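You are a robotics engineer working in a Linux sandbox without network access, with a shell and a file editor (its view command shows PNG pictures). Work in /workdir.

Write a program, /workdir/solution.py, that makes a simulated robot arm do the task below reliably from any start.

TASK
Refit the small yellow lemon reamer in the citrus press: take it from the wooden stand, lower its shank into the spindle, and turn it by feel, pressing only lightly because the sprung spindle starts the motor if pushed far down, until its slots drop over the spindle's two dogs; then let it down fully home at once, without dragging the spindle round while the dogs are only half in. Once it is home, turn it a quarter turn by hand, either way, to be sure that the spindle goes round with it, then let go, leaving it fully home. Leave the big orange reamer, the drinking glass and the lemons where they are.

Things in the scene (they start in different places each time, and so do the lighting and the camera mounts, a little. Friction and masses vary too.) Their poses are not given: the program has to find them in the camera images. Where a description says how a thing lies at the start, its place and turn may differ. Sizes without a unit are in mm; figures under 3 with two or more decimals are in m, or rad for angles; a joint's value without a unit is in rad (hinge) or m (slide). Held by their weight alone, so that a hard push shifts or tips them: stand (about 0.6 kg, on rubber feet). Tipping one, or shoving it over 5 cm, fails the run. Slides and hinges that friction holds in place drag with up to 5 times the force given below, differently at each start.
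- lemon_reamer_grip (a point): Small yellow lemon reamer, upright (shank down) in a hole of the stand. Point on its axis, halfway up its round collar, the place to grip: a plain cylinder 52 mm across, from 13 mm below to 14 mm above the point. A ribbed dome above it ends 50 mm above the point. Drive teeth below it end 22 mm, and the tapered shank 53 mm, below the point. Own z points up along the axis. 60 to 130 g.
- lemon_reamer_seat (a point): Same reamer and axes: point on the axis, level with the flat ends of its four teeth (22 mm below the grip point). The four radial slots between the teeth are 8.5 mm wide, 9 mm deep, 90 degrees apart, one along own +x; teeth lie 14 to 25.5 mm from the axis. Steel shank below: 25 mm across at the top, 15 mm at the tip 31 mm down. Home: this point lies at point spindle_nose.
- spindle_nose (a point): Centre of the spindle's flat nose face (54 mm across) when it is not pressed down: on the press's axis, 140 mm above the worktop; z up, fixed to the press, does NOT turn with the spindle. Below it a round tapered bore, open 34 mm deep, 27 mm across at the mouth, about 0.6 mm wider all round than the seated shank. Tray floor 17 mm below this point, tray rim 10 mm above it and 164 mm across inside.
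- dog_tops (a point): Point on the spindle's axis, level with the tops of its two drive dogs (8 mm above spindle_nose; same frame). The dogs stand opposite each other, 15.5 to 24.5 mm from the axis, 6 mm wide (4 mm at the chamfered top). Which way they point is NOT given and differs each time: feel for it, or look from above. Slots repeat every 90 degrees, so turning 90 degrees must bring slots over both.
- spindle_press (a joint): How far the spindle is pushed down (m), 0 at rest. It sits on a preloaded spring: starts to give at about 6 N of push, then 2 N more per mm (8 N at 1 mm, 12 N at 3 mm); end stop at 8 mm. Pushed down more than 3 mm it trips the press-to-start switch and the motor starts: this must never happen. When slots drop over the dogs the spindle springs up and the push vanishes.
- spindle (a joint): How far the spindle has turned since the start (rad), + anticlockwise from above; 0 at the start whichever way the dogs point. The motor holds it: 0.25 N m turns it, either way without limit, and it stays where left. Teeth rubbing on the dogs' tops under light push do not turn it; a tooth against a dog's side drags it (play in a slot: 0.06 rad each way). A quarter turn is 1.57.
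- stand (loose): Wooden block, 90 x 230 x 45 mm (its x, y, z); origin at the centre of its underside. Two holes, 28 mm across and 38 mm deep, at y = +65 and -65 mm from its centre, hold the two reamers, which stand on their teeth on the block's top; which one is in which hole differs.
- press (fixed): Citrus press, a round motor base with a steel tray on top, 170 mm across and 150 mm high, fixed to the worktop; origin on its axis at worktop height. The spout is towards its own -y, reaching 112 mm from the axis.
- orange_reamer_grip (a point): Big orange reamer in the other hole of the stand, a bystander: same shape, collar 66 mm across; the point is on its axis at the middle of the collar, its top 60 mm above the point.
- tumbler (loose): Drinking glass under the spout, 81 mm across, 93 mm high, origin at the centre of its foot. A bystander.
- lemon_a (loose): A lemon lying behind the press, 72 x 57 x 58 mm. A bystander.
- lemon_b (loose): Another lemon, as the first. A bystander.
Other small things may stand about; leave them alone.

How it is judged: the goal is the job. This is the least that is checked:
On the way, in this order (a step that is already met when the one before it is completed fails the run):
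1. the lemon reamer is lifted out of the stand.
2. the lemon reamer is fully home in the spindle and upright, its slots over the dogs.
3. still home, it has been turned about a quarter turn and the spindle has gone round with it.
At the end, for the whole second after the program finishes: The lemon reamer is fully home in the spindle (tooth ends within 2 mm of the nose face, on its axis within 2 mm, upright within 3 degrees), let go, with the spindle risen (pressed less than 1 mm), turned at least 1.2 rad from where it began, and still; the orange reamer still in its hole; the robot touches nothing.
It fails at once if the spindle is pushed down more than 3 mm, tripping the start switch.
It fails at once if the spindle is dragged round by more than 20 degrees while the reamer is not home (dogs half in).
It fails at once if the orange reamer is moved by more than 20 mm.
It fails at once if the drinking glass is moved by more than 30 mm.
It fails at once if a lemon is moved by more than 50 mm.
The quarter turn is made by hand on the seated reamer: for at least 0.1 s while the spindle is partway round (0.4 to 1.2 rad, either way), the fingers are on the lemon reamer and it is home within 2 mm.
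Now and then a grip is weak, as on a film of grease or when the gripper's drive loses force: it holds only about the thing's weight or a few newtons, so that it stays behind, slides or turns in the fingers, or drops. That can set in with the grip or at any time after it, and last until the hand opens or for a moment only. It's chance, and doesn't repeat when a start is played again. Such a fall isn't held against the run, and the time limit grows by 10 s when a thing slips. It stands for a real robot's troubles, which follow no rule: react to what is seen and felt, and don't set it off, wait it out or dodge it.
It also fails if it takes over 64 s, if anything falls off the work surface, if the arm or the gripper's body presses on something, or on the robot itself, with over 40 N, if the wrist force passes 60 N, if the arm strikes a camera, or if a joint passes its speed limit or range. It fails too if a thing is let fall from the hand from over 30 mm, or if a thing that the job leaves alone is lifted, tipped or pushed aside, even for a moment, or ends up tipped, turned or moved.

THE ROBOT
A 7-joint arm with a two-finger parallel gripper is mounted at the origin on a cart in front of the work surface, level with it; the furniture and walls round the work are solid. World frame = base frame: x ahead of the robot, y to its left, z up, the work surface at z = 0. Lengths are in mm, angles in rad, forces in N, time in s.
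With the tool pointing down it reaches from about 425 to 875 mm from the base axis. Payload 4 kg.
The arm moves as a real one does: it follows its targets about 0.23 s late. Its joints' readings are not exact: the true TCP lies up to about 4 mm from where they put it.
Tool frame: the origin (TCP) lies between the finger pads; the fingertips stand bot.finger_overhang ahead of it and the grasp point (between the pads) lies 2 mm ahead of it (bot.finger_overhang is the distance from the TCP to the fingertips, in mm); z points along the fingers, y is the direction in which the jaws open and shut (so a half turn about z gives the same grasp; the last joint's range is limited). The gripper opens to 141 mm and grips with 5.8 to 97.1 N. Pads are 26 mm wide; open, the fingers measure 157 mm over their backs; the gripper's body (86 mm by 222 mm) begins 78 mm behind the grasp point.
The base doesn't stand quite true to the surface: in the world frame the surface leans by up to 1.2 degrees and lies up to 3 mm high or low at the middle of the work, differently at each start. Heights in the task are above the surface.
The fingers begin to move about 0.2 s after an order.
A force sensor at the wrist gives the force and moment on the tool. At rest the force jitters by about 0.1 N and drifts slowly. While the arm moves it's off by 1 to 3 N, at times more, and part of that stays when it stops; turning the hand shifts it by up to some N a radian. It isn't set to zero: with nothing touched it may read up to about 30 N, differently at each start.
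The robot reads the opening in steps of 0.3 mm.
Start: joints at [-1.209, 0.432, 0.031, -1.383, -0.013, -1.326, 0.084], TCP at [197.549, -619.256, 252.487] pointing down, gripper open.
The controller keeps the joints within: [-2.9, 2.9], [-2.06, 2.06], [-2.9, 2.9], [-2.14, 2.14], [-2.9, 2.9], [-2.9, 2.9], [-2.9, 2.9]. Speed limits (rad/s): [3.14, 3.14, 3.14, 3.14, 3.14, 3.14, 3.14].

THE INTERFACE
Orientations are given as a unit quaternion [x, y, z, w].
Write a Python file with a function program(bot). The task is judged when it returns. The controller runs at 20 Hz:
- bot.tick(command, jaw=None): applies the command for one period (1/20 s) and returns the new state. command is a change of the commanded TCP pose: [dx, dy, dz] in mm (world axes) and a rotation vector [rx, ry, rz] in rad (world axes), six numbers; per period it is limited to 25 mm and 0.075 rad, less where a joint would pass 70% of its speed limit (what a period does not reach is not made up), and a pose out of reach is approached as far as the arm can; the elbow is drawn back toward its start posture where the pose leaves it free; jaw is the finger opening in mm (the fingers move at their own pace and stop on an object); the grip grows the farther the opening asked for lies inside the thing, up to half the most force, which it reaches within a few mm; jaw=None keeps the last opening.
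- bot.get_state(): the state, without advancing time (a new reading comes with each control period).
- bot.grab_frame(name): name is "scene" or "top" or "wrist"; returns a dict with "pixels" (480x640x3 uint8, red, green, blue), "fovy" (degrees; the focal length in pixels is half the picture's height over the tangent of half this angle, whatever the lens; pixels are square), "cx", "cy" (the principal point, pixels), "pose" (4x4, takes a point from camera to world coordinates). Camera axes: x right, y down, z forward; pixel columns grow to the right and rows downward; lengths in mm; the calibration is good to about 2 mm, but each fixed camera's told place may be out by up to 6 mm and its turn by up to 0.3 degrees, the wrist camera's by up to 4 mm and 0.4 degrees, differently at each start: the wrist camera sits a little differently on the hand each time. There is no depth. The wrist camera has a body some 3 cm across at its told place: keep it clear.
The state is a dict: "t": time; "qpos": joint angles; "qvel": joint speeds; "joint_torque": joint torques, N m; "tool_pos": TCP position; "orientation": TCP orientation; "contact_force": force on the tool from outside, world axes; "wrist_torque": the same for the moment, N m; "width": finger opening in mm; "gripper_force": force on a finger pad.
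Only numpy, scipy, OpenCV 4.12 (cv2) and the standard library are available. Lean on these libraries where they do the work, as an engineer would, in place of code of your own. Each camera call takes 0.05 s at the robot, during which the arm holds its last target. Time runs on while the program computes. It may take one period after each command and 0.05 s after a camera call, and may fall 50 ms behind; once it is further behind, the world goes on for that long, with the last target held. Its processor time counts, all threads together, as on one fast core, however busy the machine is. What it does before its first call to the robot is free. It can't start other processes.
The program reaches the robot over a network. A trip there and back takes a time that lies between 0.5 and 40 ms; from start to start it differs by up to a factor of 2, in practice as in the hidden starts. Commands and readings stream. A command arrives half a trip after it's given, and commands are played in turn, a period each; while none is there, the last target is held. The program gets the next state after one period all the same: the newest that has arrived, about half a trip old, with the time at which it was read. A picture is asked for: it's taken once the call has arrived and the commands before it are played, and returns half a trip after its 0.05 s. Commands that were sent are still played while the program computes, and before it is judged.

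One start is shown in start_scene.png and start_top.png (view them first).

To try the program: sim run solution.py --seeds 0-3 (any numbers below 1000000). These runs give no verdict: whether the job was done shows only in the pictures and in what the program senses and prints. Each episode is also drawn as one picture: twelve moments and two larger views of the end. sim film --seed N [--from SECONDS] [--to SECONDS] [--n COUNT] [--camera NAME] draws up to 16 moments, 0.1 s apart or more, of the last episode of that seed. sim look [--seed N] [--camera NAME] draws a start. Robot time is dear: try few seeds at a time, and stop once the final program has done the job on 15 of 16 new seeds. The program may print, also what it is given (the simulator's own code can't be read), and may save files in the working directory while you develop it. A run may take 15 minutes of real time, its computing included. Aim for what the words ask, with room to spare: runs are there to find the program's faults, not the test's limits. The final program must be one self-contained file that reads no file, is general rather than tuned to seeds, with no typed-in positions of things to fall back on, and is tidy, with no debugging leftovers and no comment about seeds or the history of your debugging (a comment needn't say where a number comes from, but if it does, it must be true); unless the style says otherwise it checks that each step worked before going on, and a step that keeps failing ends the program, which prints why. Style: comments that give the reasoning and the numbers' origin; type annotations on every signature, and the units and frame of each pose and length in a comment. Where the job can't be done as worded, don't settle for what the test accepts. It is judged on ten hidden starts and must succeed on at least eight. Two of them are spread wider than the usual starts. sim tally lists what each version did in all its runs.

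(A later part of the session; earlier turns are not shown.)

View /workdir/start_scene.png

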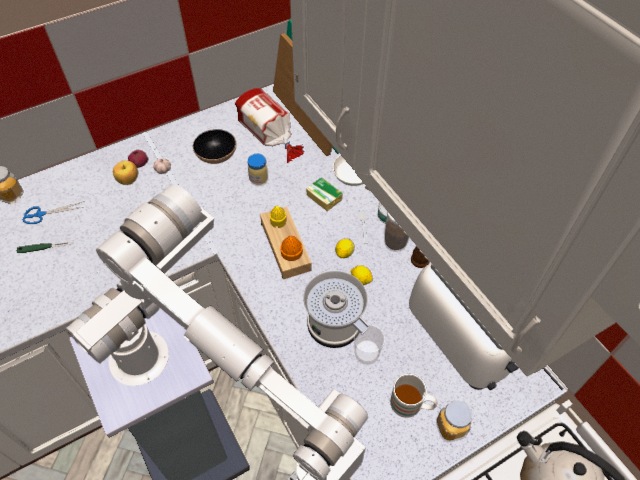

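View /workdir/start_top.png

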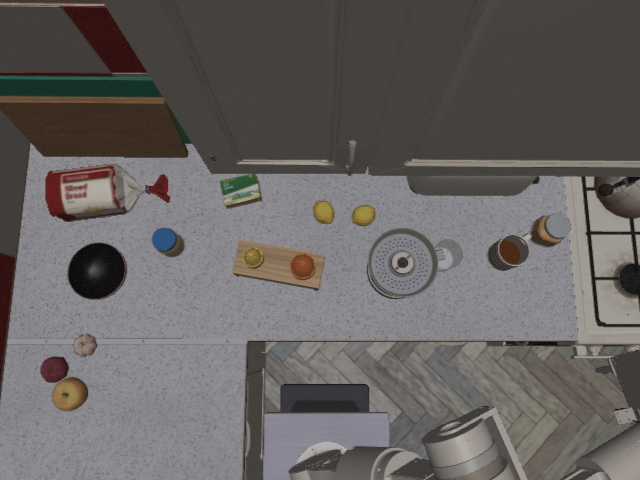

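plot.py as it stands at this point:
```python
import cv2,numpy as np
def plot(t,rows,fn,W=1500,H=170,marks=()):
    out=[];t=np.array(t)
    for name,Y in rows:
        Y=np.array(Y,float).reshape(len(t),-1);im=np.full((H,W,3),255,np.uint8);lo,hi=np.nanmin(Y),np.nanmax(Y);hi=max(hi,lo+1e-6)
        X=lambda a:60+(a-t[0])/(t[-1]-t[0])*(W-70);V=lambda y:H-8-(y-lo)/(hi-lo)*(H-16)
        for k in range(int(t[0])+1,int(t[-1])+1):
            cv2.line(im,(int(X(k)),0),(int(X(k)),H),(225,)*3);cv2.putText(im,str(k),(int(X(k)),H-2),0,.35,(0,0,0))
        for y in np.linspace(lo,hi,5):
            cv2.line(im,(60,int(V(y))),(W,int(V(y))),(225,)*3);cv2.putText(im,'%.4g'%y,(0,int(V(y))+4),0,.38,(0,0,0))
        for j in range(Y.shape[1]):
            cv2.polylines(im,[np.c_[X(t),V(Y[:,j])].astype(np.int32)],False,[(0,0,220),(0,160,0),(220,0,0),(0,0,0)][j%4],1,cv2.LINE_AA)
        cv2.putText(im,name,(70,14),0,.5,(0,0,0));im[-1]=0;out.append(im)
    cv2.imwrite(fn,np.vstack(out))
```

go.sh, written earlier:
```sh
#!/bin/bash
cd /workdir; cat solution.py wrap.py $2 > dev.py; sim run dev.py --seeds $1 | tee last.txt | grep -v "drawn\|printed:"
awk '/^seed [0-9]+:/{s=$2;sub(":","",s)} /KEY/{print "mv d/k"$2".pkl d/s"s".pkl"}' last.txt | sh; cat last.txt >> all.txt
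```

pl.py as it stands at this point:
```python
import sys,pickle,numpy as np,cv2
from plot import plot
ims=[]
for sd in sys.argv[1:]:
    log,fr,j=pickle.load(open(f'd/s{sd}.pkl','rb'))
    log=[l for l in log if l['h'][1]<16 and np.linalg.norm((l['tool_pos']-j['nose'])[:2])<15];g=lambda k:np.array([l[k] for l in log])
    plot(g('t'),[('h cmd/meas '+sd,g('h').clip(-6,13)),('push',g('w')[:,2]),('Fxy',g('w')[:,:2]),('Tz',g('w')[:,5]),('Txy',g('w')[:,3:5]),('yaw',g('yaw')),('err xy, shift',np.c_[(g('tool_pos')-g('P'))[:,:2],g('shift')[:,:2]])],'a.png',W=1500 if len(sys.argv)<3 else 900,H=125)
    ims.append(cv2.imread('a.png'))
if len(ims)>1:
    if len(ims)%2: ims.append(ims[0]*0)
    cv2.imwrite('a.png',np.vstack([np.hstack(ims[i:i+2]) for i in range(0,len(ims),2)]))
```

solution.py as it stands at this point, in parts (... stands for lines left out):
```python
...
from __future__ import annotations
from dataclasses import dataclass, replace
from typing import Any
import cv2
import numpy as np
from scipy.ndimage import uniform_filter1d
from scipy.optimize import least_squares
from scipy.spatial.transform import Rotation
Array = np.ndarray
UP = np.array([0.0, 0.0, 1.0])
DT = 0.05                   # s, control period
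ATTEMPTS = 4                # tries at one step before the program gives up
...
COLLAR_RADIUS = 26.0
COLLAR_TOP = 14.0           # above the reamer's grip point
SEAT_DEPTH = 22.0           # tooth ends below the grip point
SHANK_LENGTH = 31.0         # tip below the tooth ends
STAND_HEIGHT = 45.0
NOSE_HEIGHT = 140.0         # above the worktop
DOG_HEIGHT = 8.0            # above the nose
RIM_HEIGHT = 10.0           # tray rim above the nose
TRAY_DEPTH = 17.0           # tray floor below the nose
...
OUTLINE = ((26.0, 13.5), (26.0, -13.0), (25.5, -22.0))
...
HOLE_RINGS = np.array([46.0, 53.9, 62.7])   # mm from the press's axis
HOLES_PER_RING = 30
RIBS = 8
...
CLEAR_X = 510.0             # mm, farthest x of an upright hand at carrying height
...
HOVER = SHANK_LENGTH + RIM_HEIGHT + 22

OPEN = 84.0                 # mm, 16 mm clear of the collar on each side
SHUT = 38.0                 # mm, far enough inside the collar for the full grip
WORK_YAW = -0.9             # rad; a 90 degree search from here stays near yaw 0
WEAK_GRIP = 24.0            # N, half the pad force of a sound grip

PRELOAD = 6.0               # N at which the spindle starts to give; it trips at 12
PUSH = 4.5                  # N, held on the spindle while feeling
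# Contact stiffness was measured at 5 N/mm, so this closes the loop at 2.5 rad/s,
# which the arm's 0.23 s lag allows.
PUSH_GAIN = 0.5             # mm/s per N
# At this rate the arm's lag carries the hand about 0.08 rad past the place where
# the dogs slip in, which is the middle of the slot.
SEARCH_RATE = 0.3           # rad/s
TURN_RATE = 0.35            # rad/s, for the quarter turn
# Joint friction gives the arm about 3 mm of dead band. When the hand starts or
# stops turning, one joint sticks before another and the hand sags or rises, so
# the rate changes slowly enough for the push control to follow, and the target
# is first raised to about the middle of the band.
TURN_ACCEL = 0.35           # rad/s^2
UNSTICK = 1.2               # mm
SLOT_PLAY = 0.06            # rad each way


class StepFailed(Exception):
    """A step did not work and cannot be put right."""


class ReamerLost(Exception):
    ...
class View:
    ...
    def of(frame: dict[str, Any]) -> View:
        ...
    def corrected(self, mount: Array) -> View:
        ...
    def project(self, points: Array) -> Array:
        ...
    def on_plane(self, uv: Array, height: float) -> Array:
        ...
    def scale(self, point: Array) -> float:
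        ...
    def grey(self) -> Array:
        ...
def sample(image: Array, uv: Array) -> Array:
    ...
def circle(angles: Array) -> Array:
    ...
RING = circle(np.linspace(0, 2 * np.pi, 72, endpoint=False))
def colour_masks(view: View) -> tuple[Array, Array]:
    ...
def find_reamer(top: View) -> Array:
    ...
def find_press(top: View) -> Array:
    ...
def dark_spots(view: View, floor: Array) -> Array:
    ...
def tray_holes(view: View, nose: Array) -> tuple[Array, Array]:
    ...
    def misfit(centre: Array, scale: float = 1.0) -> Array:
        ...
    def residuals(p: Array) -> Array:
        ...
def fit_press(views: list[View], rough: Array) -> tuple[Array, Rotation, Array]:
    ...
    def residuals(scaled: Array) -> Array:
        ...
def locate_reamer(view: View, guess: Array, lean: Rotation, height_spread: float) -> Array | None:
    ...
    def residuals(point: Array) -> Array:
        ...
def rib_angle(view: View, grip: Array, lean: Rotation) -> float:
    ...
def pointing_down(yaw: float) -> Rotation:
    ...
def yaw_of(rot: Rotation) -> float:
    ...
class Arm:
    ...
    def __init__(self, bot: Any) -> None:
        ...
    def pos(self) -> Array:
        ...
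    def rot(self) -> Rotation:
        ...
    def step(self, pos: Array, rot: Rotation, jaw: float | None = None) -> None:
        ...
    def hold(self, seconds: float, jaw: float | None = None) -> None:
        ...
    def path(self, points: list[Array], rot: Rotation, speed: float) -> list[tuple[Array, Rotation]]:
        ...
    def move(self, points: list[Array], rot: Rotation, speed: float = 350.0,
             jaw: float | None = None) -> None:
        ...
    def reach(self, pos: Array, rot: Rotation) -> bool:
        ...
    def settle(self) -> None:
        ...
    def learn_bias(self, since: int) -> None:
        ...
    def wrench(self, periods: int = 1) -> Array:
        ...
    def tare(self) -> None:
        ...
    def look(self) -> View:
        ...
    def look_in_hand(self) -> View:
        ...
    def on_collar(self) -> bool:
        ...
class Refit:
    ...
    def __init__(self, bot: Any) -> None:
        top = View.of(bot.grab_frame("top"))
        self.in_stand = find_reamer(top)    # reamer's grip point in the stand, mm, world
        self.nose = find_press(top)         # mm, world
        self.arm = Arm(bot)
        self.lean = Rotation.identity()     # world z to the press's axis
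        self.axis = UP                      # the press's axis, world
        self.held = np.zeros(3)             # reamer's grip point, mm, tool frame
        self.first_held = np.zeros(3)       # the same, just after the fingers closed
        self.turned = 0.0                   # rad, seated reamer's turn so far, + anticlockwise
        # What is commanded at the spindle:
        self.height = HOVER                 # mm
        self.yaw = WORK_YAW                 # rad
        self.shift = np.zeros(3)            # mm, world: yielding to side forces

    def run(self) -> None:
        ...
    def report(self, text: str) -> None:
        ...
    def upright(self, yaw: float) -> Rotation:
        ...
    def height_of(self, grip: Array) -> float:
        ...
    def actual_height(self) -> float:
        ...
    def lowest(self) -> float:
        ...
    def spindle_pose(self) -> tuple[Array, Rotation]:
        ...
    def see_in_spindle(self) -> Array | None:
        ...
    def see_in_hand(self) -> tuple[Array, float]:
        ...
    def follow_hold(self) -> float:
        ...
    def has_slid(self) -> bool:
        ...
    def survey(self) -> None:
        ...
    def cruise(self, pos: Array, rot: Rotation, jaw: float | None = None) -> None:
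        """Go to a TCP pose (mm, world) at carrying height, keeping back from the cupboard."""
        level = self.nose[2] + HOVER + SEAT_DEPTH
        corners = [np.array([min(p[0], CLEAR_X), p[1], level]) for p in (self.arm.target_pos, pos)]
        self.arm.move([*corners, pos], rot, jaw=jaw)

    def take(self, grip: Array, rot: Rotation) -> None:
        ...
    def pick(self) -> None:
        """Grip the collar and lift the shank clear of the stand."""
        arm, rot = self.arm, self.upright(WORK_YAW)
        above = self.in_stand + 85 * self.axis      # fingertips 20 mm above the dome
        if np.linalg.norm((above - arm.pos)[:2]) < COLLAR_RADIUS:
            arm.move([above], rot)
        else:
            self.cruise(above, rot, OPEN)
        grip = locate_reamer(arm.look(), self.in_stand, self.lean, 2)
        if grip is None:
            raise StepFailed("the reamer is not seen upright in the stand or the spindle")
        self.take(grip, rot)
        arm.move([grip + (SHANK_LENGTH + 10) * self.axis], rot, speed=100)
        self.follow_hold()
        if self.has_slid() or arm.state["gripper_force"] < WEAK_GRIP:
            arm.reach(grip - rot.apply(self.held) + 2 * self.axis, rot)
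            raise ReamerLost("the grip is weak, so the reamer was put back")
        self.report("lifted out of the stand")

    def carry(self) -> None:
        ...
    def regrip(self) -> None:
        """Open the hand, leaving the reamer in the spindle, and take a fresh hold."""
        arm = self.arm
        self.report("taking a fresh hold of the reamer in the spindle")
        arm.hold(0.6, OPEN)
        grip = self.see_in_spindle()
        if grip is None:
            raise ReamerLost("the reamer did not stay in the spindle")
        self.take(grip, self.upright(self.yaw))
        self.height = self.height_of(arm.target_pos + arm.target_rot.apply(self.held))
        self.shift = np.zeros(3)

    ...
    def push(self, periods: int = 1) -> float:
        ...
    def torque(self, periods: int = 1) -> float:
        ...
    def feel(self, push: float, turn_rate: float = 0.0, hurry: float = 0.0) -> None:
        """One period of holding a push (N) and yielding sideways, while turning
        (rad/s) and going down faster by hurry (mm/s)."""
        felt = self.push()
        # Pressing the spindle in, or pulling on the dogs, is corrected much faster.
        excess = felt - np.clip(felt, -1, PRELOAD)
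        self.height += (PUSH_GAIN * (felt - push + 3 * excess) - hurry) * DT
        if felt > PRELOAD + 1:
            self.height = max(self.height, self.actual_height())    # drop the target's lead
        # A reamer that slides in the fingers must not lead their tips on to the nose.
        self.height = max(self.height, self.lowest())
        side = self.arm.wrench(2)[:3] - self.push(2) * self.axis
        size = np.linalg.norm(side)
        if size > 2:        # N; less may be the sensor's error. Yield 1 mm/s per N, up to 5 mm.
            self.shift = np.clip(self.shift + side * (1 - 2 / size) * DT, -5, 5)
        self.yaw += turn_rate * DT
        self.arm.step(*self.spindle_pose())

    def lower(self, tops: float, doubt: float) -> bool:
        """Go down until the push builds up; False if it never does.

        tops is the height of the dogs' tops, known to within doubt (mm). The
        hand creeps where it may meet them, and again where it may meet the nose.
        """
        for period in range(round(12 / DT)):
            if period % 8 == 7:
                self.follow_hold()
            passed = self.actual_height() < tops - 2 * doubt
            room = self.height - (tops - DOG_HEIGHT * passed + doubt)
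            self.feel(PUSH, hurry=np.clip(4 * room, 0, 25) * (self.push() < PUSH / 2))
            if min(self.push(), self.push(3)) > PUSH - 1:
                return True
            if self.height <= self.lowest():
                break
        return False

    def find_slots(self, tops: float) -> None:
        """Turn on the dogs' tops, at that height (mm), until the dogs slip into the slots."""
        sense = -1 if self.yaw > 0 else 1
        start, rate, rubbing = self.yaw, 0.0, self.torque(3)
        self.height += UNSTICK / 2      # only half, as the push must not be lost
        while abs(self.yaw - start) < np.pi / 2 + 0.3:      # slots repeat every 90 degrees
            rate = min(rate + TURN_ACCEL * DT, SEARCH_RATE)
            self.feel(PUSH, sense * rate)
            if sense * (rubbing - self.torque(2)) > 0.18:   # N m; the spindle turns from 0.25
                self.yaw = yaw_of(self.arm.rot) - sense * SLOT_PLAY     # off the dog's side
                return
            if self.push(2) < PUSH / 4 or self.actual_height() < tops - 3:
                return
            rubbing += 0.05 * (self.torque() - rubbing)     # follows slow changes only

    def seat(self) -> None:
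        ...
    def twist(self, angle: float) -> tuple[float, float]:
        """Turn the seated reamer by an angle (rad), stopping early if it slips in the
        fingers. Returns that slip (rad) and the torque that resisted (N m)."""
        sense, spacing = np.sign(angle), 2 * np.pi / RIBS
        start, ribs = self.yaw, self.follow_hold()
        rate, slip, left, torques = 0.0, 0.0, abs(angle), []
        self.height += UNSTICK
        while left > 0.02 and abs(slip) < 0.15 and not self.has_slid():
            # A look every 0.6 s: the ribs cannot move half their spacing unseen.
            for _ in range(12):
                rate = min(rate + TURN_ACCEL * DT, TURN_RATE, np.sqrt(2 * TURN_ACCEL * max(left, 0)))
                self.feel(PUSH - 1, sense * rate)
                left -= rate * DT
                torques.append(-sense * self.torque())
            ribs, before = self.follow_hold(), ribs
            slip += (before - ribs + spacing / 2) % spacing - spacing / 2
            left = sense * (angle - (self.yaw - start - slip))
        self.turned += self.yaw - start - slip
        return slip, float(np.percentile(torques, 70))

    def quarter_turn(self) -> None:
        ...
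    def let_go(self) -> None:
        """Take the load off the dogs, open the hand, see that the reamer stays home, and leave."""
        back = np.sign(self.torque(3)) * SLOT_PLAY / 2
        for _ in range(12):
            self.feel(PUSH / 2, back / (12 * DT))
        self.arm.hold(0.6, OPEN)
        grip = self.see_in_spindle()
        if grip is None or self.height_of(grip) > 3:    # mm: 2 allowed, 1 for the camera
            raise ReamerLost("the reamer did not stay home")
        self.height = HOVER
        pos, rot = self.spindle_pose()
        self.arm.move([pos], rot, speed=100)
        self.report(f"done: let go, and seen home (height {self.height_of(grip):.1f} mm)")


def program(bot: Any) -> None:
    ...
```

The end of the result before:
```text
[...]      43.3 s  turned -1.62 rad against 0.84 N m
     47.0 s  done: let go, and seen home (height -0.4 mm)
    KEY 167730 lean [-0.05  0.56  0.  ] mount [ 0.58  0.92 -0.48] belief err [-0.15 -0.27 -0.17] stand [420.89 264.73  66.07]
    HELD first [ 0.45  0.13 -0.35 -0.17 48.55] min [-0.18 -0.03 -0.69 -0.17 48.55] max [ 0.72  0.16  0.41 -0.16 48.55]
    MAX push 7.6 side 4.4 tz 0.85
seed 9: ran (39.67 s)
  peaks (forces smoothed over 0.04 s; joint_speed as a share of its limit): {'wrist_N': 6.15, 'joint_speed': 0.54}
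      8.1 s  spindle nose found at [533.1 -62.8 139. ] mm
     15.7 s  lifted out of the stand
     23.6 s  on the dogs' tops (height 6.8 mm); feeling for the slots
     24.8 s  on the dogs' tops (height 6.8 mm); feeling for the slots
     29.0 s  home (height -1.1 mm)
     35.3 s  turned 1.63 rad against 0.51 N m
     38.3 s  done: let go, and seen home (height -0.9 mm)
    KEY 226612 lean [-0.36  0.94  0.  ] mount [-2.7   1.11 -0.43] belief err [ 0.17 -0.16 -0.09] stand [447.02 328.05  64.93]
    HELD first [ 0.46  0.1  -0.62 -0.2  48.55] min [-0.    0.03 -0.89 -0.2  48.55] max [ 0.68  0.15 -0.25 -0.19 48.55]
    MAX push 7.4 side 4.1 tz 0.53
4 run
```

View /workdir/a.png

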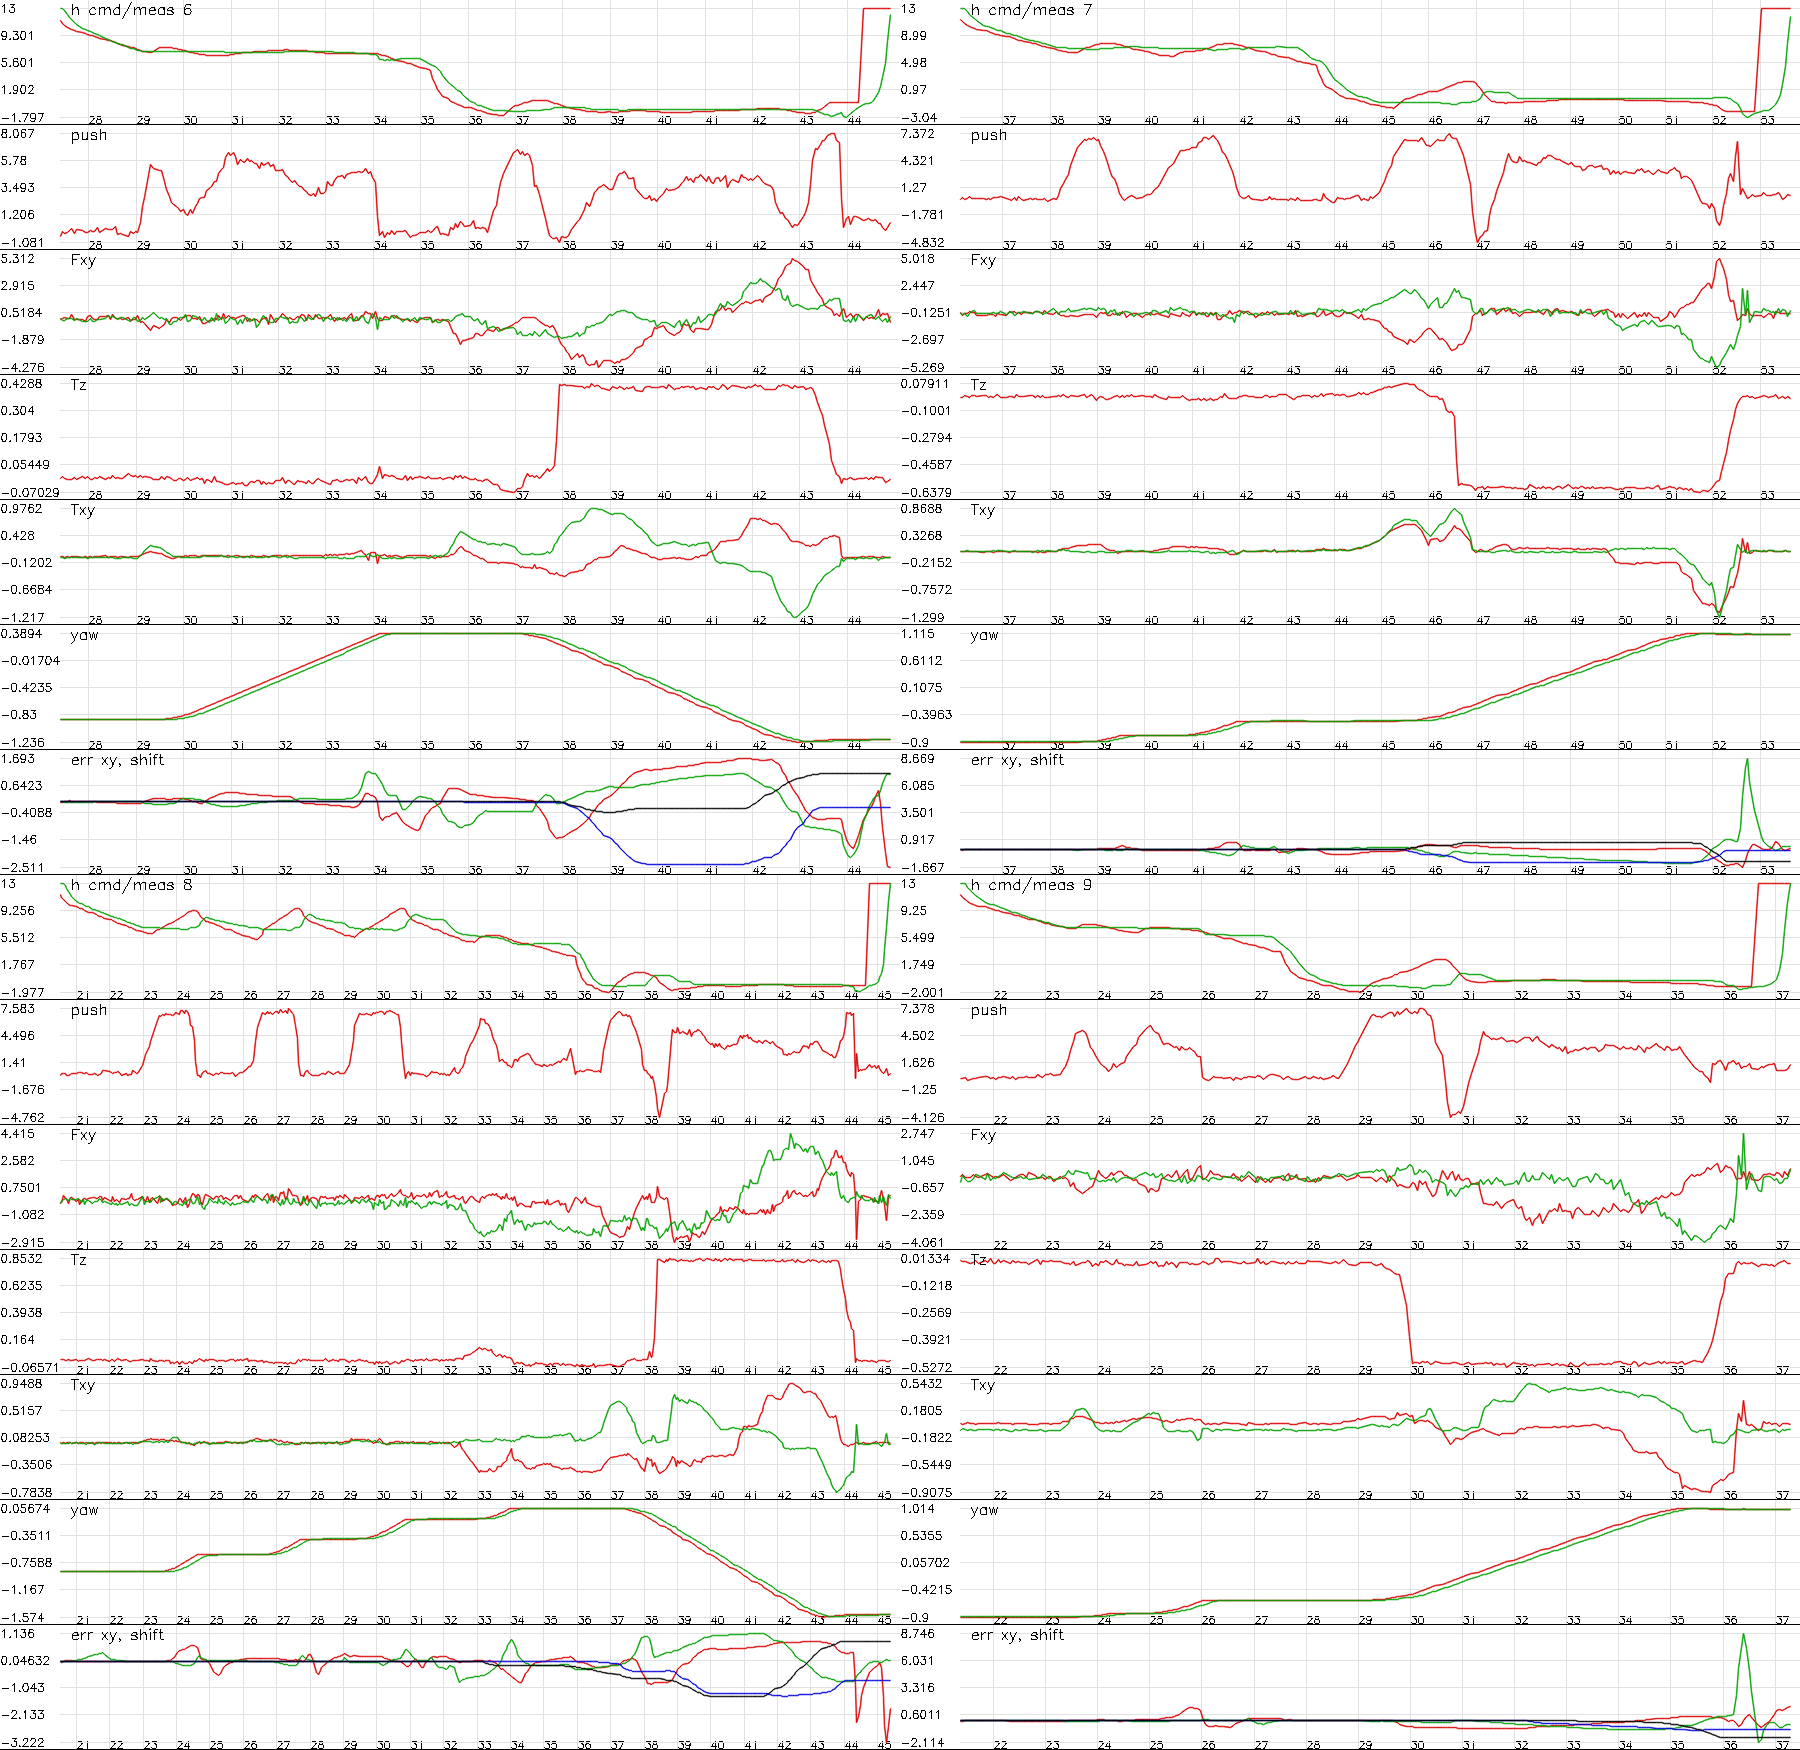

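```bash
cd /workdir; cat > fr.py <<'E'
import sys,pickle,numpy as np,cv2
ims=[]
for a in sys.argv[1:]:
    sd,t0,t1=a.split(':');log,fr,j=pickle.load(open(f'd/s{sd}.pkl','rb'))
    for n,s,f in fr:
        if n=='wrist' and s and float(t0)<s['t']<float(t1):
            im=f['pixels'][150:350,215:415,::-1].copy();cv2.putText(im,'%s %.1f'%(sd,s['t']),(2,12),0,.45,(255,255,255));ims.append(im)
while len(ims)%8: ims.append(ims[0]*0)
cv2.imwrite('b.png',np.vstack([np.hstack(ims[i:i+8]) for i in range(0,len(ims),8)]))
E
python3 fr.py 6:8:27 7:8:35 8:8:19 9:9:20; python3 -c "
import pickle,numpy as np,cv2
from plot import plot
o=[]
for sd in (6,7):
  log,fr,j=pickle.load(open(f'd/s{sd}.pkl','rb'));log=[l for l in log if l['t']<39];g=lambda k:np.array([l[k] for l in log])
  plot(g('t'),[('pos',g('tool_pos')),('err',(g('tool_pos')-g('P')).clip(-5,5)),('Fz',g('w')[:,2].clip(-3,3)),('grip',np.c_[g('width'),g('gripper_force')]),('dt',np.diff(g('t'),prepend=0).clip(0,.3))],'a.png',H=130);o.append(cv2.imread('a.png'))
cv2.imwrite('a.png',np.vstack(o))"
```

View /workdir/a.png

View /workdir/b.png

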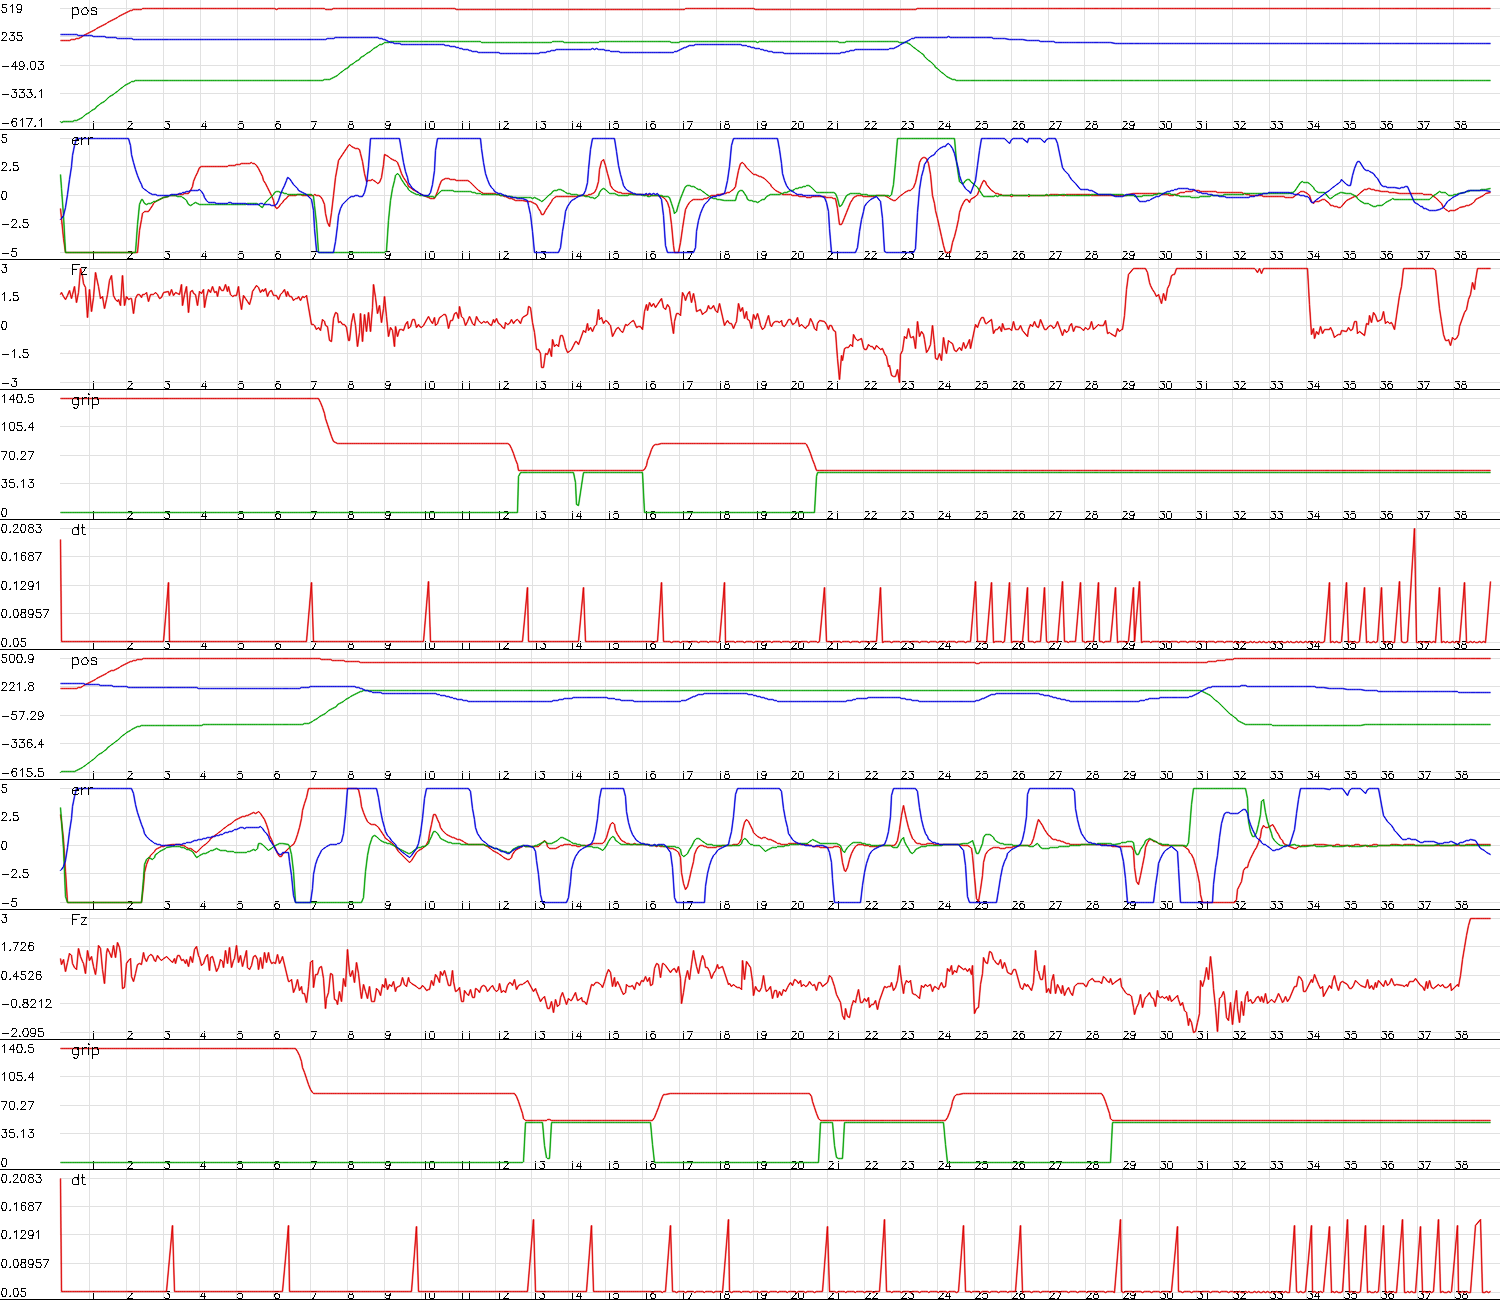

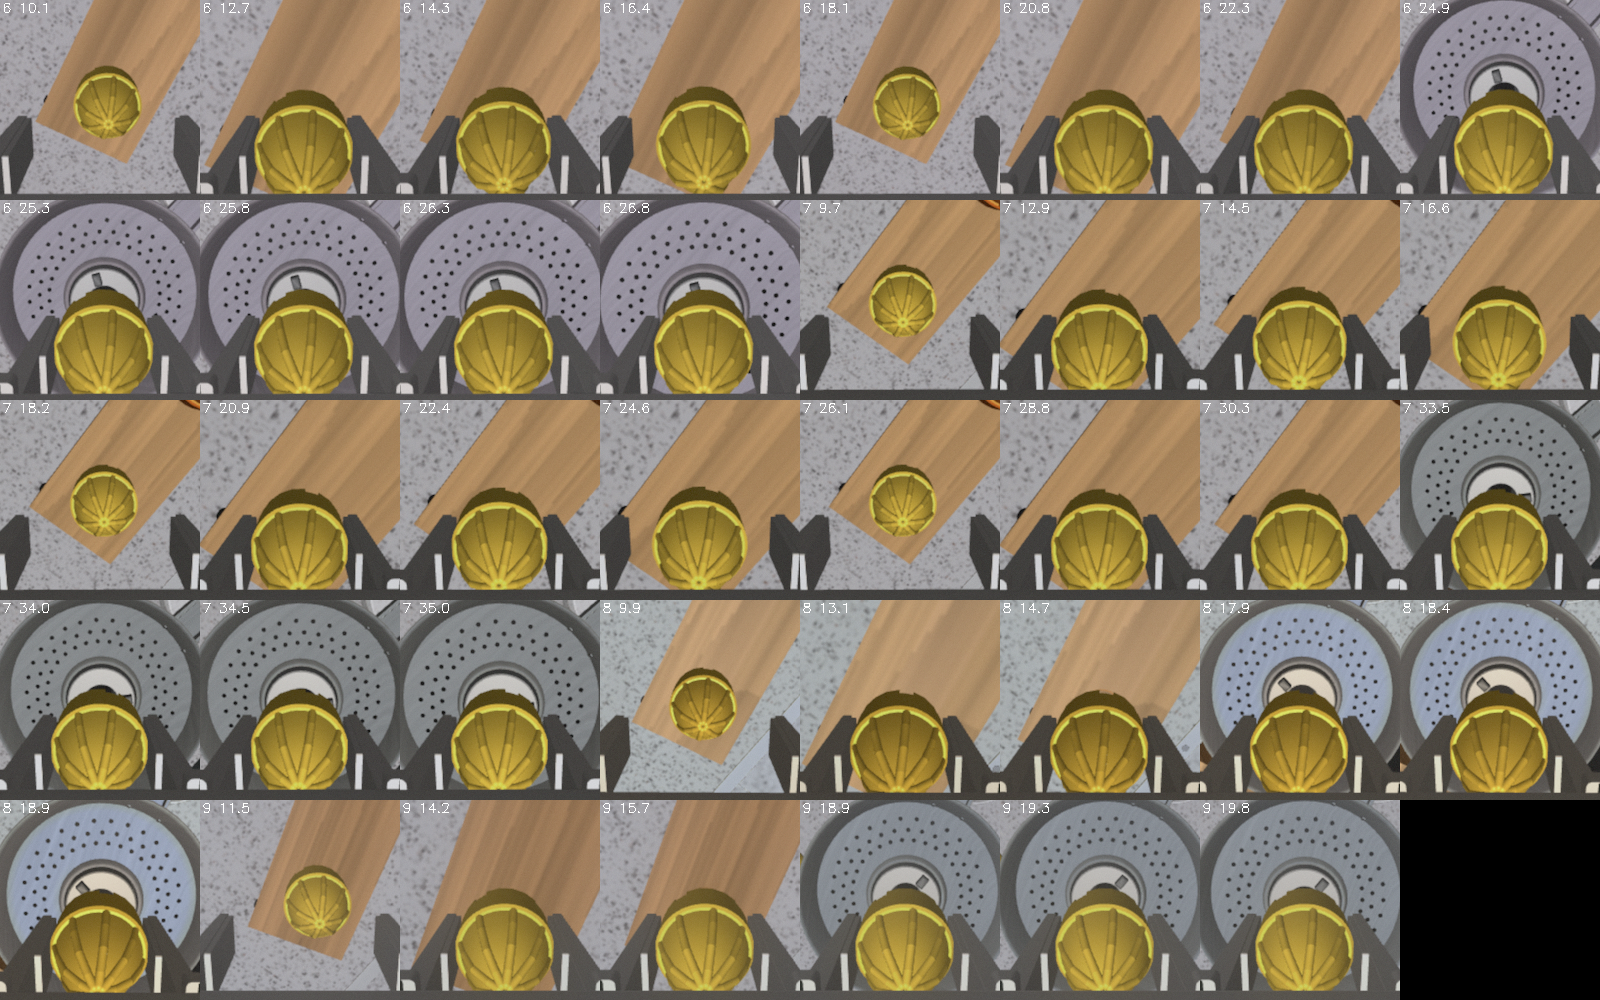

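```bash
cd /workdir; cat > ed.py <<'E'
s=open('solution.py').read()
def rep(a,b):
    global s
    assert s.count(a)==1,a
    s=s.replace(a,b)
def cut(a,b,new):
    global s
    i=s.index(a);j=s.index(b,i);s=s[:i]+new+s[j:]
def save(): open('solution.py','w').write(s)
E
python3 - <<'E'
from ed import *
cut('PRELOAD = 6.0','# Contact stiffness','''# The spindle starts to give at 6 N and trips at 12 N. Riding just on its spring
# keeps the teeth in touch while the arm wanders up and down.
PUSH = 6.0                  # N, held while feeling for the slots
TOUCH = 3.5                 # N, counts as contact; above the moving sensor's error
''')
rep('''# the rate changes slowly enough for the push control to follow, and the target
# is first raised to about the middle of the band.
''','''# the rate changes slowly enough for the push control to follow.
''')
rep('''UNSTICK = 1.2               # mm
''','')
rep('''        self.height += UNSTICK / 2      # only half, as the push must not be lost
''','')
rep('''        self.height += UNSTICK
''','')
rep('''np.clip(felt, -1, PRELOAD)''','''np.clip(felt, -1, PUSH + 1)''')
rep('''felt > PRELOAD + 1:''','''felt > PUSH + 1.5:''')
rep('''(self.push() < PUSH / 2))
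            if min(self.push(), self.push(3)) > PUSH - 1:''','''(self.push() < TOUCH - 1))
            if min(self.push(), self.push(3)) > TOUCH:''')
rep('''            if self.push(2) < PUSH / 4 or self.actual_height() < tops - 3:
''','''            if self.push(2) < PUSH / 3 or self.actual_height() < tops - 3:
                self.height = min(self.height, tops - 0.5)      # start down at once
''')
rep('''        if size > 2:        # N; less may be the sensor's error. Yield 1 mm/s per N, up to 5 mm.
            self.shift = np.clip(self.shift + side * (1 - 2 / size) * DT, -5, 5)''','''        if size > 1.5:      # N; less may be the sensor's error. Yield 1 mm/s per N, up to 5 mm.
            self.shift = np.clip(self.shift + side * (1 - 1.5 / size) * DT, -5, 5)''')
rep("self.feel(PUSH - 1, sense * rate)","self.feel((TOUCH + PUSH) / 2, sense * rate)")
rep("self.feel(PUSH / 2, back","self.feel(TOUCH, back")
cut('''        if np.linalg.norm((above - arm.pos)''','''        if grip is None:''','''        grip = None
        if np.linalg.norm(self.in_stand - arm.pos) < COLLAR_RADIUS:     # it was just put back
            grip = locate_reamer(arm.look(), self.in_stand, self.lean, 2)
        if grip is None:
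            self.cruise(above, rot, OPEN)
            grip = locate_reamer(arm.look(), self.in_stand, self.lean, 2)
''')
rep('''        self.arm.move([*corners, pos], rot, jaw=jaw)''','''        if np.linalg.norm((pos - self.arm.target_pos)[:2]) < 10:     # mm: straight up or down
            corners = []
        self.arm.move([*corners, pos], rot, jaw=jaw)''')
rep('''        sense = -1 if self.yaw > 0 else 1
        start, rate, rubbing = self.yaw, 0.0, self.torque(3)
''','''        # Slots repeat every 90 degrees, so one sweep from WORK_YAW to its opposite
        # passes them. If it has not, the next sweep goes back.
        if self.sweep * self.yaw >= abs(WORK_YAW):
            self.sweep = -self.sweep
        sense, rate, rubbing = self.sweep, 0.0, self.torque(3)
''')
rep('''        while abs(self.yaw - start) < np.pi / 2 + 0.3:      # slots repeat every 90 degrees
''','''        while sense * self.yaw < abs(WORK_YAW):
''')
rep('''        # What is commanded at''','''        self.sweep = 1                      # sense of the search for the slots
        # What is commanded at''')
save()
E
./go.sh 8-11; python3 pl.py 8 9 10 11
```

View /workdir/a.png

```text
seed 8: ran (40.33 s)
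  peaks (forces smoothed over 0.04 s; joint_speed as a share of its limit): {'wrist_N': 7.5, 'joint_speed': 0.52}
      6.2 s  spindle nose found at [455.4 -53.2 139. ] mm
     14.7 s  lifted out of the stand
     22.6 s  on the dogs' tops (height 6.9 mm); feeling for the slots
     25.2 s  on the dogs' tops (height 6.8 mm); feeling for the slots
     29.0 s  home (height -1.1 mm)
     35.3 s  turned -1.62 rad against 0.84 N m
     39.0 s  done: let go, and seen home (height -0.1 mm)
    KEY 167730 lean [-0.05  0.56  0.  ] mount [ 0.58  0.92 -0.48] belief err [-0.15 -0.27 -0.17] stand [420.89 264.73  66.07]
    HELD first [ 0.45  0.13 -0.35 -0.17 48.55] min [-0.22 -0.03 -0.61 -0.17 48.55] max [ 0.75  0.16  0.54 -0.16 48.55]
    MAX push 8.4 side 3.7 tz 0.85
seed 9: ran (37.92 s)
  peaks (forces smoothed over 0.04 s; joint_speed as a share of its limit): {'wrist_N': 8.23, 'joint_speed': 0.54}
      8.1 s  spindle nose found at [533.1 -62.8 139. ] mm
     15.7 s  lifted out of the stand
     23.3 s  on the dogs' tops (height 6.8 mm); feeling for the slots
     27.3 s  home (height -1.1 mm)
     33.5 s  turned 1.63 rad against 0.52 N m
     36.6 s  done: let go, and seen home (height -1.6 mm)
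    KEY 226612 lean [-0.36  0.94  0.  ] mount [-2.7   1.11 -0.43] belief err [ 0.17 -0.16 -0.09] stand [447.02 328.05  64.93]
    HELD first [ 0.46  0.1  -0.62 -0.2  48.55] min [-0.01  0.03 -0.99 -0.2  48.55] max [ 0.68  0.15 -0.35 -0.19 48.55]
    MAX push 9.1 side 6.2 tz 0.53
seed 10: ran (37.02 s)
  peaks (forces smoothed over 0.04 s; joint_speed as a share of its limit): {'wrist_N': 9.64, 'joint_speed': 0.56}
      6.7 s  spindle nose found at [ 487.8 -259.5  137.3] mm
     15.2 s  lifted out of the stand
     23.7 s  on the dogs' tops (height 6.2 mm); feeling for the slots
     26.4 s  home (height -1.3 mm)
     32.6 s  turned 1.62 rad against 0.48 N m
     35.7 s  done: let go, and seen home (height -0.9 mm)
    KEY 400676 lean [0.49 0.94 0.  ] mount [ 0.62 -0.25 -2.  ] belief err [-0.3  -0.21 -0.14] stand [414.12 188.84  69.35]
    HELD first [-0.15 -0.02  1.8   0.03 48.55] min [-0.66 -0.16  1.79  0.03 48.55] max [ 0.14 -0.02  2.33  0.03 48.55]
    MAX push 9.7 side 5.3 tz 0.50
seed 11: ran (39.27 s)
  peaks (forces smoothed over 0.04 s; joint_speed as a share of its limit): {'wrist_N': 7.76, 'joint_speed': 0.56}
      6.4 s  spindle nose found at [ 457.3 -191.8  136.1] mm
     14.9 s  lifted out of the stand
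     22.7 s  on the dogs' tops (height 6.1 mm); feeling for the slots
     25.8 s  on the dogs' tops (height 6.1 mm); feeling for the slots
     28.7 s  home (height -1.8 mm)
     34.9 s  turned -1.62 rad against 1.01 N m
     37.9 s  done: let go, and seen home (height -0.8 mm)
    KEY 980578 lean [-0.34 -0.28  0.  ] mount [-1.81 -0.86 -3.01] belief err [ 0.   -0.2  -0.22] stand [473.56 222.72  60.72]
    HELD first [-0.18  0.01  2.4   0.05 48.55] min [-0.5  -0.16  2.07  0.04 48.55] max [ 0.27  0.01  2.64  0.07 48.55]
    MAX push 8.7 side 4.8 tz 1.04
4 run
```

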